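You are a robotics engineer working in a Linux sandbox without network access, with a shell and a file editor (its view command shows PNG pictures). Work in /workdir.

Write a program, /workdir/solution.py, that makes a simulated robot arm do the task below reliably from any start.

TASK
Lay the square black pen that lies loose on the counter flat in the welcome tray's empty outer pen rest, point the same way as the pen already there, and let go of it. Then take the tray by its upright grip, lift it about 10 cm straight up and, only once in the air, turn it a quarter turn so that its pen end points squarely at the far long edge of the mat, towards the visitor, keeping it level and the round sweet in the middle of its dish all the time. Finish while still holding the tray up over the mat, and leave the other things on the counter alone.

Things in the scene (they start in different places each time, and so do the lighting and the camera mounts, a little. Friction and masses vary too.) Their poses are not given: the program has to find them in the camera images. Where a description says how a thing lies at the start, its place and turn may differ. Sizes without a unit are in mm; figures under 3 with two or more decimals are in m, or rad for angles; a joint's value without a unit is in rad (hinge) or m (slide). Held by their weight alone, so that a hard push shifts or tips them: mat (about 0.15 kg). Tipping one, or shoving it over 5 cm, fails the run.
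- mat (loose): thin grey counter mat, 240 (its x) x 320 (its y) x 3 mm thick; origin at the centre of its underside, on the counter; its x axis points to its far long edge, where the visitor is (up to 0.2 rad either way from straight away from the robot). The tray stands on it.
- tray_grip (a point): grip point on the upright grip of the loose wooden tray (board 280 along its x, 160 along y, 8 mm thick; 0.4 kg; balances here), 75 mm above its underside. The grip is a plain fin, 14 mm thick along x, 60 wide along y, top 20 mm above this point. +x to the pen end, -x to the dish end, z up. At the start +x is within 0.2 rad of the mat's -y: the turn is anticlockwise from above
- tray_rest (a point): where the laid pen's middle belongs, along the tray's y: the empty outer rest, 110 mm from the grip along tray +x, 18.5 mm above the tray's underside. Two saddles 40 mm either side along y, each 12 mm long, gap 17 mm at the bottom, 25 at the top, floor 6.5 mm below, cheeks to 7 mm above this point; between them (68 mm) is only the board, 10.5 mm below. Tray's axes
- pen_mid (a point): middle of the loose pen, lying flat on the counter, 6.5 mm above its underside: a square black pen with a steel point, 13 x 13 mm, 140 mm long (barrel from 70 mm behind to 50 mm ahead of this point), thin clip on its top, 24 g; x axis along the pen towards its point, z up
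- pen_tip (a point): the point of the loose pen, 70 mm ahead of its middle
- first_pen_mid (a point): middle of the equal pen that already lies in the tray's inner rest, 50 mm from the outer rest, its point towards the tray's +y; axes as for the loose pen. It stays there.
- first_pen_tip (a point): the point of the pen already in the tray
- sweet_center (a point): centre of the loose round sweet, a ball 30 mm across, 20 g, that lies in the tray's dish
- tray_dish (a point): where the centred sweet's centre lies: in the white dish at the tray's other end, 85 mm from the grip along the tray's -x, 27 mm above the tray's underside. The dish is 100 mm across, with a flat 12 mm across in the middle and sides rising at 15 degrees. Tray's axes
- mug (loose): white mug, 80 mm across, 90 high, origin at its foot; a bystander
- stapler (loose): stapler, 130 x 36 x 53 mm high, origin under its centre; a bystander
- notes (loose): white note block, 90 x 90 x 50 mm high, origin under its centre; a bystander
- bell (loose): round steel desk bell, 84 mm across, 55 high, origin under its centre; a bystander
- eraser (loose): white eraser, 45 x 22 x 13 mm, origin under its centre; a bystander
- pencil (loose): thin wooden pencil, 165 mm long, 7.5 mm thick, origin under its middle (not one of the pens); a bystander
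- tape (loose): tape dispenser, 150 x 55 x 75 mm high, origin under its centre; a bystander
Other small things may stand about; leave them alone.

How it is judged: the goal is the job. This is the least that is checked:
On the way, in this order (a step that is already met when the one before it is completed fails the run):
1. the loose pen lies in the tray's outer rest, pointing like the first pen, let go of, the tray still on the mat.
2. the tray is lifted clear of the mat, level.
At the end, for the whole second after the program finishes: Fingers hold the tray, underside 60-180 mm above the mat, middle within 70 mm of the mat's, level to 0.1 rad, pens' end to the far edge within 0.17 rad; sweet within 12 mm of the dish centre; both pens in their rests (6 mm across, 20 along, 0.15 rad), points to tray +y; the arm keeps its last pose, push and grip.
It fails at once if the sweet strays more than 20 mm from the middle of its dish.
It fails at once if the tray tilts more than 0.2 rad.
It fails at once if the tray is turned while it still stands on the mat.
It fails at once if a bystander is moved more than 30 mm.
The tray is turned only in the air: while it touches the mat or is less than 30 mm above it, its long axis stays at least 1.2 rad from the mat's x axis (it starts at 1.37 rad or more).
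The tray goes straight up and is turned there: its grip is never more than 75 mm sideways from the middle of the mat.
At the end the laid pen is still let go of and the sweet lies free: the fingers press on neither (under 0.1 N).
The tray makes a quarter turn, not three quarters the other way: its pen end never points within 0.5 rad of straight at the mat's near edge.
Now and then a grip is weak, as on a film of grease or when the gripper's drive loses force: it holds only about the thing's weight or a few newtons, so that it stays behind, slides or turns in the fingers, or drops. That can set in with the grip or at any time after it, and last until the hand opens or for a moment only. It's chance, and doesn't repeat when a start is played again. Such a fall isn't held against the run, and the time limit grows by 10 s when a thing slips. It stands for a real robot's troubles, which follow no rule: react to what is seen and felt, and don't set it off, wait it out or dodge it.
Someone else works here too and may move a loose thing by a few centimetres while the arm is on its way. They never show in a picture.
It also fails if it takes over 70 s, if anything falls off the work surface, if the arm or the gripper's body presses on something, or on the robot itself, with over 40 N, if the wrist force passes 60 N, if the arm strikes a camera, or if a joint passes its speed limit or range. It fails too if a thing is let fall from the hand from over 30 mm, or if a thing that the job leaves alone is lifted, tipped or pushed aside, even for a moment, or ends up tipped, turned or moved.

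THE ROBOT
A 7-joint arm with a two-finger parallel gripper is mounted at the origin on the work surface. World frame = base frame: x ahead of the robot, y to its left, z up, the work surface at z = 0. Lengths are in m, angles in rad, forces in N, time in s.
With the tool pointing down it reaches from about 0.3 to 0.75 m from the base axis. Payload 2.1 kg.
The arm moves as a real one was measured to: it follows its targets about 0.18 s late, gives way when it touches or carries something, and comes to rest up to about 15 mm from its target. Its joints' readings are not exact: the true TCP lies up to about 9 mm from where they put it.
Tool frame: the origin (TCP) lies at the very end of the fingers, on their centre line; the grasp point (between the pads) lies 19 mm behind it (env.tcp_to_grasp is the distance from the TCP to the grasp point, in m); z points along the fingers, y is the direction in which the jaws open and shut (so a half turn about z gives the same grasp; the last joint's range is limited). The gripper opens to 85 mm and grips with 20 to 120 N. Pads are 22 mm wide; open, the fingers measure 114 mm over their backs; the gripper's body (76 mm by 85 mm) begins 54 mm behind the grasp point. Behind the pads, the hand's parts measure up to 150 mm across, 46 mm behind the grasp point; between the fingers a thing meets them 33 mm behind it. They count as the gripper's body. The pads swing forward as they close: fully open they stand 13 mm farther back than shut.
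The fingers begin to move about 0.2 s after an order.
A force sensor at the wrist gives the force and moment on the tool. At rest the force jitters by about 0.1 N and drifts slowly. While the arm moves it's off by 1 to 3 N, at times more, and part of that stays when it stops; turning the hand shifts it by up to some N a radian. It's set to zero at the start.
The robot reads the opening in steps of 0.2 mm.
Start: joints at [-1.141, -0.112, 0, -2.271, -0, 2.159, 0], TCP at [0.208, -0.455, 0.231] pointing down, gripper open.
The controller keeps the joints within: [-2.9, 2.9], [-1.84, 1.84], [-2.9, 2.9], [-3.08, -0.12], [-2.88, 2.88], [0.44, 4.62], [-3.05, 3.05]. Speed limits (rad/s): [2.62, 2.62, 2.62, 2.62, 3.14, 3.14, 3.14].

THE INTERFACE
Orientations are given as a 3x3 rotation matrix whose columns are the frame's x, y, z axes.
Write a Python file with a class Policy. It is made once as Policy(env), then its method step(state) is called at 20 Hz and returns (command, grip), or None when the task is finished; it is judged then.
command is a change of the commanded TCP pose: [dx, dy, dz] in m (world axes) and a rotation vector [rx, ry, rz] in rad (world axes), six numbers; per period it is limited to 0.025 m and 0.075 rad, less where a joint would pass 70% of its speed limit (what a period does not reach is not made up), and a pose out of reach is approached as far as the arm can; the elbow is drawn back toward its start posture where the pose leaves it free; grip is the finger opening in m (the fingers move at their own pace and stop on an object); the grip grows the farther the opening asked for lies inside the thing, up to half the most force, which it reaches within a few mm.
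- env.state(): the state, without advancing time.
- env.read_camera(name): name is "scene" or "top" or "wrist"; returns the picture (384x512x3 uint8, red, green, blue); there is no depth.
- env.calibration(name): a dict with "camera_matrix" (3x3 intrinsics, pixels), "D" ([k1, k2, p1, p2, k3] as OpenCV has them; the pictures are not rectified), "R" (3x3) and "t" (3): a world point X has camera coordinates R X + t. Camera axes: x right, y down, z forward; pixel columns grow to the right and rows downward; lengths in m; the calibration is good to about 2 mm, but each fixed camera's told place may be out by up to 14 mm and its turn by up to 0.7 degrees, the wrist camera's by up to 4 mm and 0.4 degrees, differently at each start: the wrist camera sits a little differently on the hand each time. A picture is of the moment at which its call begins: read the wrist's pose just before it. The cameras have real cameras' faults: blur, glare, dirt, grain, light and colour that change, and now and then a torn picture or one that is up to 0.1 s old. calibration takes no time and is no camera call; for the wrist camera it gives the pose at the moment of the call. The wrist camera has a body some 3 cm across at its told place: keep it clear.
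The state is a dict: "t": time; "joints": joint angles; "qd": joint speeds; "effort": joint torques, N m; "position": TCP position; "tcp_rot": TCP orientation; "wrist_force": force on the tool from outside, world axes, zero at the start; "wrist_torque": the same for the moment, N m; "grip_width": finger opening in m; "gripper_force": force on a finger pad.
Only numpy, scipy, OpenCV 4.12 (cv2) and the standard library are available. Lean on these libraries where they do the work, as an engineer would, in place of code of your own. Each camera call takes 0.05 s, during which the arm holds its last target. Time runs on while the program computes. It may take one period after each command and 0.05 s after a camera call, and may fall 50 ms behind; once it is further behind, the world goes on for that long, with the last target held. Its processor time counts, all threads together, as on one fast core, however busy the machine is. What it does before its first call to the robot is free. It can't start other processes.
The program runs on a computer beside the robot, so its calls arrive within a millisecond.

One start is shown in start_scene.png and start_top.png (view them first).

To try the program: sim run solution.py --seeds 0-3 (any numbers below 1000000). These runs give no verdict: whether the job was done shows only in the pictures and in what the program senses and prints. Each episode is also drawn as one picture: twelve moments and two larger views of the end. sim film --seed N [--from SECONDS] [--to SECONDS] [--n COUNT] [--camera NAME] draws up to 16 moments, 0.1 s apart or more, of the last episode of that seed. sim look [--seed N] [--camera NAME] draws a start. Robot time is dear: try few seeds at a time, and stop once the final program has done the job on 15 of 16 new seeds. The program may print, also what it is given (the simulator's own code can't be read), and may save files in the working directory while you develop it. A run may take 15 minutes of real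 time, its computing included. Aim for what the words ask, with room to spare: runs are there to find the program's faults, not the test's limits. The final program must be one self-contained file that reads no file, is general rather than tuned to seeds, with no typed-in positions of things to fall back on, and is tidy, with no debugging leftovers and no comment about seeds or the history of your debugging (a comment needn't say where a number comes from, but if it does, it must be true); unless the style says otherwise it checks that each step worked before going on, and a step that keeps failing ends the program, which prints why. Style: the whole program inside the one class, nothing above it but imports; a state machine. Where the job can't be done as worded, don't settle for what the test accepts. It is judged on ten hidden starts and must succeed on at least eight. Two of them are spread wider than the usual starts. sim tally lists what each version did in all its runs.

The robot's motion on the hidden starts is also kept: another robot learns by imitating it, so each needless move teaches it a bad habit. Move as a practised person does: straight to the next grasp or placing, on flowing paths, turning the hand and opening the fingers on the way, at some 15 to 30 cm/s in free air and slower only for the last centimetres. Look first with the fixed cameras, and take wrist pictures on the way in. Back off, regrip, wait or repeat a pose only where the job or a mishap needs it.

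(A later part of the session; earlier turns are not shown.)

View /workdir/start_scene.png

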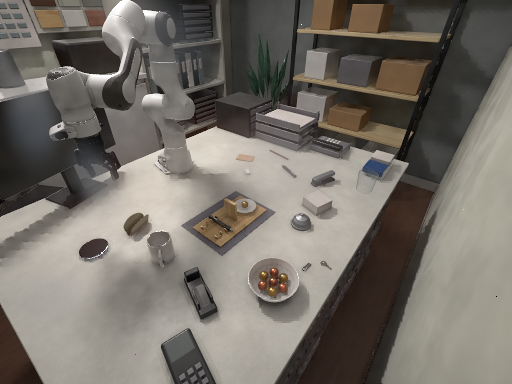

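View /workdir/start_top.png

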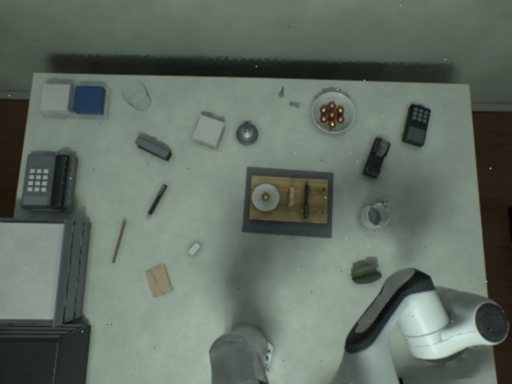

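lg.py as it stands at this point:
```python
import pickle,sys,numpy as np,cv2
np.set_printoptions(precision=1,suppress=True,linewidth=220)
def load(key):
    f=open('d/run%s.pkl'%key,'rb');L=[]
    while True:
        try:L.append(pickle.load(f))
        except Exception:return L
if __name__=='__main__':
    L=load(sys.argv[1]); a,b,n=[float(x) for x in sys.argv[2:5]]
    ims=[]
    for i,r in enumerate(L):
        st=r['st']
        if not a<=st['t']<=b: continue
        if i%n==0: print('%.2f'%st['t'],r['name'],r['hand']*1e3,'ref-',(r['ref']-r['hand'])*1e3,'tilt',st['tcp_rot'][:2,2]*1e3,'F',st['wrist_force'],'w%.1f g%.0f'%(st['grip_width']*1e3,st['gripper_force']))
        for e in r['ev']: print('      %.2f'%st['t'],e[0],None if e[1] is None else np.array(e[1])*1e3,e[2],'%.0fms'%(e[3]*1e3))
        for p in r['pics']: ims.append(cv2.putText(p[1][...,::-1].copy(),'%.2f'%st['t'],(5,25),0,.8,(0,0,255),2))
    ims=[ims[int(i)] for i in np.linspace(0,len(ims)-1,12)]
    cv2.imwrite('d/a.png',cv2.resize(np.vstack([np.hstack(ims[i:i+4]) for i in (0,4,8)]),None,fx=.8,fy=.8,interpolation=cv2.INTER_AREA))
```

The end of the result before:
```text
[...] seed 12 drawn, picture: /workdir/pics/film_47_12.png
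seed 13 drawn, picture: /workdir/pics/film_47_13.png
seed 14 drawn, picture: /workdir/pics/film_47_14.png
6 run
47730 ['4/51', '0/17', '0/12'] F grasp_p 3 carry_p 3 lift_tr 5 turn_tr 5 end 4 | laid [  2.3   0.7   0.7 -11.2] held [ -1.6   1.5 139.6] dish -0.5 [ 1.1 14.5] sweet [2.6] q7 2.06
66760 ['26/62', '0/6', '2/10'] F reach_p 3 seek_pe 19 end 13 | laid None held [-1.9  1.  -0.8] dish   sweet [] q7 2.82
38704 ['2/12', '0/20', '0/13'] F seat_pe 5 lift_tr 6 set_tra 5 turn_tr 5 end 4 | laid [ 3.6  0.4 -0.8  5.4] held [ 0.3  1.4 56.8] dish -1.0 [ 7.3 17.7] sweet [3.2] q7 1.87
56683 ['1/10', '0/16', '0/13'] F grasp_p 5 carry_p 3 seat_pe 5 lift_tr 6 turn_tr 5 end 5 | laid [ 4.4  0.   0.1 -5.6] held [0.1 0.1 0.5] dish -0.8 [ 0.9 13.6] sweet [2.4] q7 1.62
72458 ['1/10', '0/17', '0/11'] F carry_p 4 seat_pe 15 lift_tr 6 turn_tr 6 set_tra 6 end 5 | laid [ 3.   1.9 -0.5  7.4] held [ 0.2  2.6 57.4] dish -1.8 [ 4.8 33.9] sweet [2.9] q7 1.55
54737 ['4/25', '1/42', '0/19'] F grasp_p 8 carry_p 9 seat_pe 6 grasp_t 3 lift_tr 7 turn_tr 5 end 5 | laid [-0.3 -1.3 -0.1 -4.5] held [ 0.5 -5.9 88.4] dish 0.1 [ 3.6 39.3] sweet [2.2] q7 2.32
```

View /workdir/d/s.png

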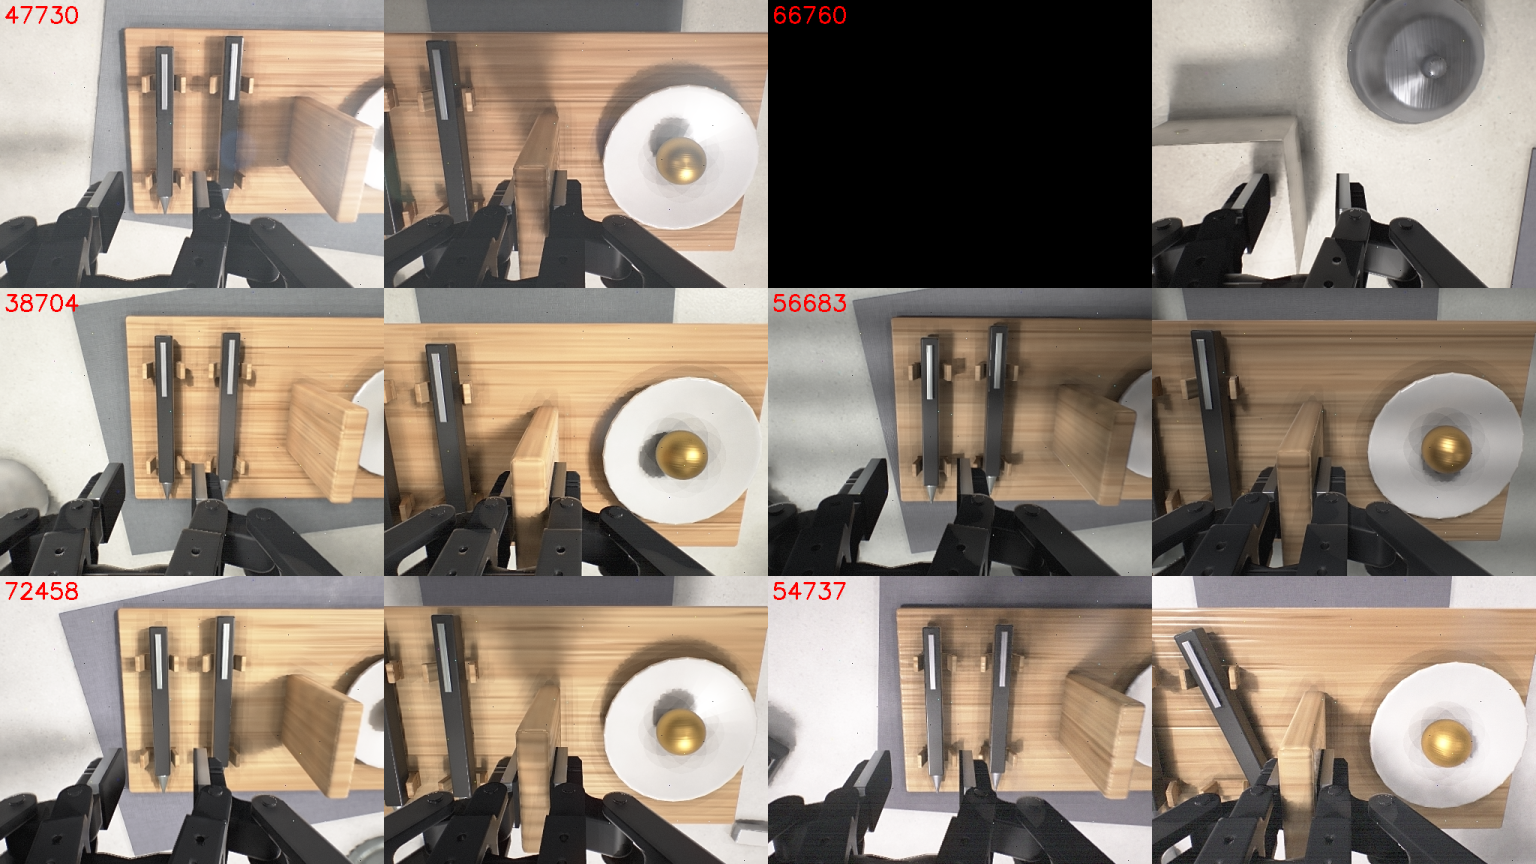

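```bash
cd /workdir; python3 lg.py 47730 6.5 20.5 12 | cut -c1-140; cp d/a.png d/b.png; python3 lg.py 66760 7 13.5 6 | cut -c1-140; cp d/a.png d/c.png; python3 lg.py 38704 14.3 16.7 2 | cut -c1-150;  python3 lg.py 56683 5 6.7 2 | cut -c1-150
```

View /workdir/d/b.png

View /workdir/d/c.png

```text
      6.55 locate_held_pen [-0.1  1.9  1.4 -4.8 86.1] [0.9 1.  1.  1.  1.  0.  1. ] 8ms
6.80 carry_pen [ 600.1  223.   133.2 1627.4] ref- [ -15.   -71.9    9.7 -364.5] tilt [ 9.4 -3.1] F [-0.8  1.8 -0.2] w11.2 g62
      6.90 locate_held_pen [-0.   2.5  1.4  8.6 59.7] [1. 1. 1. 1. 1. 1. 1.] 8ms
7.45 put_pen_back [598.   52.2 156.6 959. ] ref- [-10.4   3.   -8.4 -60.4] tilt [  0.5 -11.3] F [-0.5 -1.4  1.8] w0.0 g0
8.05 seek_pen [591.8  68.8 156.  934.9] ref- [ 3.6  8.  12.6 -1. ] tilt [-1.4 -0.2] F [-0.1  0.5 -0.4] w36.0 g0
      8.10 locate_pen None [0.2 0.4 0.  0.1 1.  1.  1.  1. ] 158ms
      8.10 locate_pen None [0.2 0.4 0.  0.5 0.8 0.8 0.3 0.3] 144ms
8.89 seek_pen [572.1   7.1 221.8 592.9] ref- [ -36.4  -60.7    7.3 -250.4] tilt [ 3.2 11.2] F [1.4 1.4 1. ] w36.0 g0
9.49 seek_pen [ 495.4 -150.6  230.1  -29.2] ref- [ -36.8  -52.1    2.1 -219.9] tilt [-14.6  21. ] F [-0.4  0.3 -0.5] w36.0 g0
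10.09 seek_pen [ 398.7 -290.9  232.  -572.1] ref- [ -42.9  -44.3    0.3 -181.6] tilt [-11.1  23.3] F [-1.   0.1 -0.1] w36.0 g0
10.69 seek_pen [  277.8  -405.7   232.  -1004.3] ref- [-35.7 -27.2   0.3 -96.5] tilt [-1.4 23. ] F [-0.9 -1.  -0.8] w36.0 g0
      11.19 locate_tray [  510.5   -47.6     3.  -1300.9     0. ] [1.  1.  1.  0.9] 16ms
      11.19 detect_tray [  510.5   -47.6     3.  -1300.9     0. ] [1.  1.  1.  0.9] 20ms
      11.19 locate_mat [507.1 -56.6   0.  104.5   0. ] [1. 1. 1. 1.] 11ms
      11.19 detect_pen [ 609.4  134.5    6.5 4463.7    0. ] [1. 1. 1. 1.] 38ms
11.34 reach_pen [  211.8  -448.1   233.3 -1164. ] ref- [ 16.8  13.9 -17.1 -37.2] tilt [6.9 9.9] F [-0.5 -0.2 -0.1] w36.0 g0
11.94 reach_pen [  307.9  -374.3   205.4 -1295.4] ref- [ 49.8  42.1  -0.  -93.5] tilt [-17.9  -6. ] F [ 0.2 -0.3 -0.2] w36.0 g0
12.54 reach_pen [  418.6  -252.4   204.  -1478.6] ref- [ 47.9  47.9   1.3 -77.8] tilt [-12.2 -14.9] F [ 0.1 -0.5 -0.1] w36.0 g0
13.14 reach_pen [  511.3  -114.7   204.6 -1641.3] ref- [ 36.1  57.    0.7 -59. ] tilt [  7.7 -17.6] F [-1.2 -0.6  0.1] w36.0 g0
      13.54 locate_pen None [0.2 0.1 0.  0.9 0.5 0.5 0.  0.3] 24ms
      13.74 locate_pen None [0.5 0.3 0.  0.7 1.  1.  0.  1. ] 32ms
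13.84 reach_pen [  576.     58.9   183.6 -1792.6] ref- [ 26.7  46.9 -40.5 -22.5] tilt [-1.7  8.2] F [-0.   0.4 -0. ] w36.0 g0
      13.94 locate_pen [ 608.8  144.1    6.5 7606.     0. ] [1.  1.  0.  0.7 1.  1.  0.  1. ] 33ms
      14.14 locate_pen [ 609.6  146.    14.2 7605.9    0. ] [1.  1.  1.  0.9 1.  1.  1.  1. ] 28ms
      14.34 locate_pen [ 609.6  145.9   13.9 7601.4    0. ] [1. 1. 1. 1. 1. 1. 1. 1.] 34ms
      14.54 locate_pen [ 609.1  145.8   13.1 7606.6    0. ] [1.  0.9 1.  1.  1.  1.  1.  1. ] 24ms
14.64 reach_pen [  614.5   120.9   171.9 -1465.1] ref- [ -8.4   4.9  34.7 451. ] tilt [12.3 -8.3] F [ 0.6 -0.2  0.6] w36.0 g0
      14.74 locate_pen [ 608.6  145.9   13.2 7613.7    0. ] [1.  0.8 1.  1.  1.  1.  1.  1. ] 32ms
      14.94 locate_pen [ 608.1  146.3   14.5 7617.8    0. ] [1.  0.9 1.  0.8 1.  1.  1.  1. ] 24ms
      15.14 locate_pen [ 607.6  146.4   13.9 7618.9    0. ] [1.  0.9 1.  1.  1.  1.  1.  1. ] 32ms
      15.34 locate_pen [ 606.4  146.3   14.2 7625.5    0. ] [1.  0.9 1.  1.  1.  1.  1.  1. ] 28ms
15.44 reach_pen [ 604.2  130.1  204.6 -577.5] ref- [  2.9   6.1 -23.7 603.4] tilt [ -4.8 -11.2] F [-0.   0.1 -0.3] w36.0 g0
      15.54 locate_pen [ 605.6  146.    14.2 7626.     0. ] [0.8 0.8 1.  0.5 1.  1.  1.  1. ] 32ms
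      15.74 locate_pen [ 603.9  145.1   18.8 7621.3    0. ] [0.2 0.8 1.  0.9 1.  1.  0.  0. ] 28ms
      15.94 locate_pen [ 602.6  144.3   20.4 7624.9    0. ] [0.3 0.8 1.  0.8 1.  1.  0.  0. ] 32ms
      16.14 locate_pen [ 601.9  143.2   20.3 7627.1    0. ] [0.4 0.8 0.9 1.  0.9 0.9 0.3 1. ] 24ms
16.24 reach_pen [610.7 147.1 160.7 301.4] ref- [ -7.   -4.2 -20.5 750.2] tilt [-8.5 26. ] F [-0.1  0.4 -0.1] w36.0 g0
      16.34 locate_pen [ 601.5  142.2   19.9 7625.2    0. ] [0.3 0.9 1.  0.7 0.9 0.9 0.3 0.7] 30ms
      16.54 locate_pen [ 600.9  141.1   20.3 7627.6    0. ] [0.5 1.  1.  0.7 0.9 0.9 0.3 0.3] 34ms
      16.74 locate_pen [ 600.5  140.6   20.3 7631.1    0. ] [0.5 0.8 0.  0.6 0.9 0.9 0.3 1. ] 32ms
      16.94 locate_pen [ 600.5  139.    20.3 7622.6    0. ] [0.5 0.9 0.4 0.9 0.9 0.9 0.3 0.3] 30ms
17.04 reach_pen [ 597.7  139.8  105.6 1186.4] ref- [  2.7   0.  -27.5 156.9] tilt [10.5 -9.4] F [-1.1 -0.2 -0.4] w36.0 g0
      17.14 locate_pen [ 602.1  143.8   20.3 7619.     0. ] [0.8 1.  0.5 1.  1.  1.  0.  1. ] 32ms
      17.34 locate_pen [ 600.5  140.5   20.3 7625.6    0. ] [0.8 1.  0.2 0.5 0.9 0.9 1.  0. ] 36ms
      17.54 locate_pen [ 601.9  143.7   20.3 7614.8    0. ] [0.8 1.  0.4 1.  1.  1.  0.  1. ] 35ms
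      17.74 locate_pen [ 603.6  145.5   20.3 7610.1    0. ] [0.8 1.  0.5 1.  1.  1.  0.  1. ] 30ms
17.84 reach_pen [ 603.4  141.2   46.4 1373.8] ref- [ -1.9   1.5 -11.7 -41.3] tilt [13.  -1.8] F [-0.3  0.3  0.2] w36.0 g0
      17.94 locate_pen [ 601.7  144.4   20.3 7613.3    0. ] [0.9 1.  0.3 1.  1.  1.  0.7 1. ] 28ms
      18.14 locate_pen [ 599.9  141.1   20.3 7611.5    0. ] [0.8 1.  0.4 0.8 1.  1.  1.  0.3] 32ms
      18.34 locate_pen [ 600.9  144.4   20.3 7617.7    0. ] [0.8 0.8 0.  1.  1.  1.  0.  1. ] 29ms
18.59 grasp_pen [ 601.   143.7   16.5 1332.9] ref- [-0.2 -0.3  2.6 -2.8] tilt [-0.2  0.4] F [-0.5  0.5  0.2] w36.0 g0
19.19 seek_pen [ 604.2  144.1   17.8 1313. ] ref- [-3.5 -0.7  1.3 17.1] tilt [ 4.3 -1.2] F [-0.8  0.  -0.1] w0.0 g0
19.79 seek_pen [ 605.9  144.    44.7 1321.7] ref- [-5.2 -0.6 65.7  8.4] tilt [4.8 1. ] F [-0.3  0.7 -1.2] w36.0 g0
      20.34 locate_pen [ 572.3  151.2    6.5 7688.4    0. ] [1.  0.9 0.  0.8 1.  1.  1.  1. ] 149ms
7.05 carry_pen [602.2 -77.  145.5  69.4] ref- [-15.2 -64.1   0.  -27.7] tilt [  2.4 -18.6] F [1.2 1.1 0. ] w11.0 g62
      7.10 locate_held_pen [-2.1 -1.7  1.  -3.2 12.6] [1.  0.9 1.  1.  1.  1.  1. ] 8ms
      7.35 locate_held_pen [-1.9 -1.8  1.  -3.3 -0.8] [1. 1. 1. 1. 1. 1. 1.] 8ms
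      7.35 locate_tray [  560.6  -200.2     5.2 -1559.1     0. ] [0.7 0.7 0.  1. ] 12ms
7.45 carry_pen [ 577.9 -186.6  146.4   20.4] ref- [ -7.1 -59.1   0.5 -10.4] tilt [  0.3 -17.8] F [-0.2 -0.7 -0.7] w11.0 g62
      7.55 locate_held_pen [ -1.8  -1.2   1.   -0.2 -40.8] [1. 1. 1. 1. 1. 0. 1.] 4ms
      7.55 locate_tray [  559.2  -200.5     4.  -1565.3     0. ] [0.4 1.  1.  0.6] 12ms
      7.75 locate_held_pen None [0.3 0.  0.7 0.7 0.  0.3 0. ] 8ms
      7.75 locate_tray [  558.4  -200.6     2.3 -1565.9     0. ] [0.6 0.9 1.  0.5] 12ms
7.85 carry_pen [ 559.8 -271.8  147.4    7.1] ref- [  4.1 -28.8 -32.   -0.5] tilt [  2.3 -14.6] F [ 0.  -1.2  0.9] w18.0 g0
      7.95 locate_held_pen None [0.2 0.1 1.  0.  0.1 0.  0. ] 8ms
      7.95 locate_tray [  557.5  -199.7     2.7 -1566.      0. ] [0.7 0.7 0.8 0. ] 16ms
8.20 seek_pen [ 553.9 -301.   110.8    8.2] ref- [ 9.4 -2.3 -2.2 -2. ] tilt [-20.6  -4.5] F [-0.5 -0.4 -0.6] w0.0 g0
8.50 seek_pen [ 559.7 -299.8  109.4   13.3] ref- [ 0.4  5.8 19.2 -4. ] tilt [-14.3  -3.4] F [ 0.3 -0.4 -0.3] w36.0 g0
8.80 seek_pen [ 566.5 -294.9  132.    21.4] ref- [ -8.9   9.6  28.4 -10.9] tilt [ 6.5 -2.2] F [-0.1 -0.8 -1.1] w36.0 g0
      9.00 locate_pen None [0.2 0.9 0.4 0.  0.  1.  0.3 0. ] 143ms
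      9.00 locate_pen None [0.3 0.9 0.2 0.  0.  0.9 0.  0. ] 147ms
9.38 seek_pen [ 560.2 -283.3  169.3   18.9] ref- [ -25.   -22.3   23.9 -118.3] tilt [ 7.5 12.6] F [ 0.1 -0.3 -0.3] w36.0 g0
9.68 seek_pen [ 528.2 -319.7  199.2 -165.1] ref- [ -63.2  -29.4   24.3 -237.5] tilt [ 6.8 12.9] F [ 1.  1. -0.] w36.0 g0
9.98 seek_pen [ 451.9 -371.   233.3 -458.2] ref- [ -61.2  -17.2   -2.  -222.4] tilt [12.2 12.9] F [-0.2 -0.2  0.3] w36.0 g0
10.28 seek_pen [ 372.2 -404.5  230.8 -727.9] ref- [ -58.5  -17.2    1.3 -195.2] tilt [-3.5 25.3] F [-0.3 -0.4  0.3] w36.0 g0
10.58 seek_pen [ 293.7 -435.8  232.  -960.2] ref- [ -44.2   -8.     0.2 -127.3] tilt [-4.7 27.2] F [-0.2 -0.5 -0.3] w36.0 g0
10.88 seek_pen [  236.9  -451.2   233.3 -1095.9] ref- [-18.6  -1.3  -1.1 -38.7] tilt [ 1.6 25.1] F [-1.1 -0.3 -0.3] w36.0 g0
      11.03 locate_tray [  551.4  -181.8     3.  -1579.3     0. ] [1. 1. 1. 1.] 20ms
      11.03 detect_tray [  551.4  -181.8     3.  -1579.3     0. ] [1. 1. 1. 1.] 28ms
      11.03 locate_mat [ 552.8 -175.2    0.  -144.7    0. ] [1. 1. 1. 1.] 12ms
      11.03 detect_pen [ 712.   118.5    6.5 2904.6    0. ] [1. 1. 1. 1.] 32ms
11.23 reach_pen [  213.4  -454.3   230.4 -1137. ] ref- [ 22.2  24.9 -17.1 151.6] tilt [ 3.  16.6] F [-1.3 -1.7  1.3] w36.0 g0
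11.53 reach_pen [ 251.7 -420.5  210.5 -930.9] ref- [ 54.9  30.2  -4.3 329.1] tilt [-5.4 10.4] F [-0.4  0.7 -1.1] w36.0 g0
11.83 reach_pen [ 321.9 -371.7  208.  -551.4] ref- [ 54.5  28.1  -2.7 339.5] tilt [-8.3 -5.4] F [-0.2  0.   0.6] w36.0 g0
12.13 reach_pen [ 382.9 -320.8  204.1 -160.4] ref- [ 58.1  31.    1.2 338.6] tilt [-10.6 -16.6] F [ 0.2 -0.4 -1. ] w36.0 g0
12.43 reach_pen [ 446.  -268.5  205.6  230.1] ref- [ 54.   38.4  -0.3 338. ] tilt [ -0.9 -27.2] F [-0.3 -1.1  1. ] w36.0 g0
12.73 reach_pen [ 504.4 -207.6  204.5  618.5] ref- [ 48.9  42.4   0.8 339.7] tilt [ 10.6 -24.7] F [ 0.6 -0.4  0.5] w36.0 g0
13.03 reach_pen [ 556.  -139.4  205.5 1003.8] ref- [ 44.5  41.8  -0.2 344.4] tilt [16.7 -7.7] F [ 0.1 -0.2 -0.2] w36.0 g0
13.33 reach_pen [ 599.6  -71.5  205.5 1392.8] ref- [ 40.3  39.5  -0.2 345.4] tilt [16.4  1.5] F [ 0.8 -0.7 -0.3] w36.0 g0
14.30 lift_tray [ 432.5 -200.1   58.7 -327.1] ref- [ 0.1 -0.  14.8 -0. ] tilt [ 3.9 -5.5] F [ 0.1 -0.1 -1.8] w13.7 g28
14.45 lift_tray [ 432.1 -199.9   59.6 -327.1] ref- [ 0.5 -0.3 32.7  0. ] tilt [-2.9 -2.3] F [-0.2 -0.1 -2.7] w13.7 g28
14.55 lift_tray [ 432.5 -200.2   62.3 -327.3] ref- [ 0.1 -0.  44.   0.2] tilt [-8.8  0.6] F [-0.3 -0.3 -3.6] w13.7 g28
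14.70 lift_tray [ 435.2 -201.1   76.2 -327.4] ref- [-2.6  0.9 48.2  0.4] tilt [-10.1   2.5] F [ 0.   0.9 -3.8] w13.0 g62
14.80 set_tray_down [ 436.1 -201.2   88.1 -327.5] ref- [-3.5  1.  45.4  0.5] tilt [-7.2  2.4] F [ 0.2  0.3 -4.8] w13.0 g62
14.95 set_tray_down [ 435.7 -200.8  109.  -328.1] ref- [-3.   0.6 31.9  1. ] tilt [-1.1  1.8] F [ 0.7  0.1 -3.2] w13.0 g62
15.05 set_tray_down [ 434.7 -200.3  120.4 -328.5] ref- [-2.   0.1 22.2  1.4] tilt [1.5 1.8] F [ 0.1 -0.1 -3.7] w13.0 g62
15.20 set_tray_down [ 432.5 -199.3  132.8 -329. ] ref- [ 0.1 -0.9  6.   1.9] tilt [2. 3.] F [-0.3  0.2 -3.8] w13.0 g62
15.30 set_tray_down [ 431.7 -198.8  137.3 -328.9] ref- [ 1.  -1.4 -4.3  1.9] tilt [2.  3.4] F [ 0.  -0.  -3.4] w13.0 g62
15.45 set_tray_down [ 431.5 -198.6  138.4 -328.7] ref- [  1.1  -1.6 -20.5   1.6] tilt [2.1 3.4] F [ 0.2 -0.1 -3.8] w13.0 g62
15.55 set_tray_down [ 431.  -198.5  136.5 -328.8] ref- [  1.7  -1.7 -30.2   1.7] tilt [-0.9  4.6] F [ 0.1  0.4 -3.2] w13.0 g62
15.70 set_tray_down [ 431.4 -199.   125.3 -329.1] ref- [  1.3  -1.2 -33.7   2.1] tilt [-6.4  6.1] F [ 0.1  0.1 -3.4] w13.0 g62
15.80 set_tray_down [ 432.5 -199.8  114.3 -329.4] ref- [  0.1  -0.4 -30.1   2.3] tilt [-6.1  5. ] F [ 0.4 -0.1 -3.2] w13.0 g62
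15.95 set_tray_down [ 433.  -200.3   95.5 -329.2] ref- [ -0.3   0.1 -18.8   2.1] tilt [-5.7  3.2] F [ 0.8  0.  -4.6] w13.0 g62
16.05 set_tray_down [ 432.7 -200.2   86.  -329. ] ref- [ -0.1   0.1 -11.8   1.9] tilt [-6.5  2.8] F [ 0.5  0.4 -4.2] w13.0 g62
16.20 set_tray_down [ 432.6 -200.1   76.4 -328.4] ref- [ 0.  -0.  -5.9  1.4] tilt [-5.5  1.5] F [ 0.1  0.1 -4.4] w13.0 g62
16.30 set_tray_down [ 432.9 -200.2   73.5 -328.3] ref- [-0.3  0.1 -5.   1.2] tilt [-3.8  0.6] F [ 0.2 -0.2 -4.2] w13.0 g62
16.45 set_tray_down [ 433.4 -200.5   72.2 -328.3] ref- [-0.8  0.3 -0.   0.1] tilt [-1.3 -0.6] F [ 0.   0.5 -0.2] w13.0 g62
16.55 set_tray_down [ 433.5 -200.6   72.2 -328.4] ref- [-0.8  0.4 -0.1  0.2] tilt [-1.2 -0.7] F [-0.3  0.5 -0.3] w13.0 g62
16.65 reach_tray [ 433.7 -200.7   72.3 -328.4] ref- [-1.4  0.9 -2.2  0.3] tilt [-0.5 -1. ] F [-0.   0.1  0. ] w18.9 g0
      16.65 locate_tray [  431.4  -199.      3.  -1898.6     0. ] [0.1 0.9 0.  0.6] 20ms
5.00 grasp_pen [ 490.   374.6    9.7 1690.9] ref- [-2.7  0.4  0.3 -6.5] tilt [ 9.9 -8.8] F [ 0.1 -0.   0.5] w18.7 g0
5.10 grasp_pen [ 489.9  375.4    9.9 1685.4] ref- [-2.6 -0.4  0.  -1. ] tilt [ 9.1 -7.2] F [0.2 0.1 0.6] w10.6 g60
5.20 carry_pen [ 489.6  375.8    9.7 1678. ] ref- [-2.3 -0.8  2.3  6.4] tilt [ 6.8 -5.3] F [-0.  -0.3  2.5] w10.6 g61
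5.30 carry_pen [ 489.8  376.1    9.7 1672.1] ref- [-2.4 -1.1 12.2 12.3] tilt [ 5.9 -3.8] F [0.3 0.1 0.6] w11.2 g51
5.40 carry_pen [ 489.5  376.5    9.9 1667.3] ref- [-2.1 -1.5 30.1 17.1] tilt [ 4.4 -2.5] F [ 0.1  0.2 -0.6] w12.4 g14
5.50 put_pen_back [ 490.   378.3   13.3 1667.3] ref- [-1.5 -2.8 40.6 13.4] tilt [5.6 3.1] F [ 0.2  0.2 -1.5] w12.6 g13
5.60 put_pen_back [ 491.4  379.6   23.7 1669.7] ref- [-2.3 -4.  36.3  9.4] tilt [7.6 7.1] F [ 0.  -0.1 -1.5] w12.6 g13
5.70 put_pen_back [ 492.7  379.1   38.5 1671.2] ref- [-3.3 -3.4 19.5  7.3] tilt [8.8 5.6] F [ 0.4  0.1 -0.9] w12.6 g13
5.80 put_pen_back [ 493.5  378.2   52.  1672.7] ref- [-4.  -2.5 -4.1  5.5] tilt [9.9 2.6] F [0.2 0.3 0.9] w12.6 g13
5.90 put_pen_back [ 493.3  377.7   59.7 1673.7] ref- [ -3.7  -2.  -25.1   4.4] tilt [9.3 0.8] F [0.2 0.1 1.2] w12.6 g13
6.00 put_pen_back [ 491.8  377.    57.8 1674.9] ref- [ -2.3  -1.2 -32.9   3.1] tilt [ 5.7 -2.3] F [0.3 0.2 1. ] w12.6 g13
6.10 put_pen_back [ 488.5  374.5   48.4 1676.2] ref- [  1.1   1.3 -29.8   1.8] tilt [-3.5 -9.4] F [ 0.2 -0.1  1.2] w12.6 g13
6.20 put_pen_back [ 486.8  373.5   36.1 1676.9] ref- [  2.8   2.2 -21.5   1.1] tilt [ -8.1 -10.1] F [-0.5  0.2  0.1] w12.6 g13
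6.30 put_pen_back [ 487.   373.8   24.9 1677.3] ref- [  2.6   2.  -12.8   0.7] tilt [-7.7 -6.5] F [-0.3  0.3 -0.5] w12.6 g13
6.40 put_pen_back [ 487.4  373.9   16.4 1677.2] ref- [ 2.1  1.9 -5.6  0.8] tilt [-5.8 -3.4] F [ 0.3 -0.1 -0.8] w12.6 g5
6.50 put_pen_back [ 487.8  373.9   11.6 1677.2] ref- [1.8 1.9 2.  0.8] tilt [-4.1 -2. ] F [-0.1 -0.  -0.6] w12.6 g5
6.60 put_pen_back [ 487.6  374.    10.3 1677.2] ref- [1.9 1.8 3.2 0.8] tilt [-3.9 -2.1] F [0.4 0.3 0.3] w12.6 g5
6.70 grasp_pen [ 487.3  374.3   10.2 1677.1] ref- [ 0.7  1.1  2.2 -0.4] tilt [-4.6 -1.8] F [0.1 0.1 0.5] w18.4 g5
      6.70 locate_pen [ 486.7  376.    11.2 1675.9    0. ] [0.4 0.6 0.  1.  1.  1.  1.  1. ] 28ms
```

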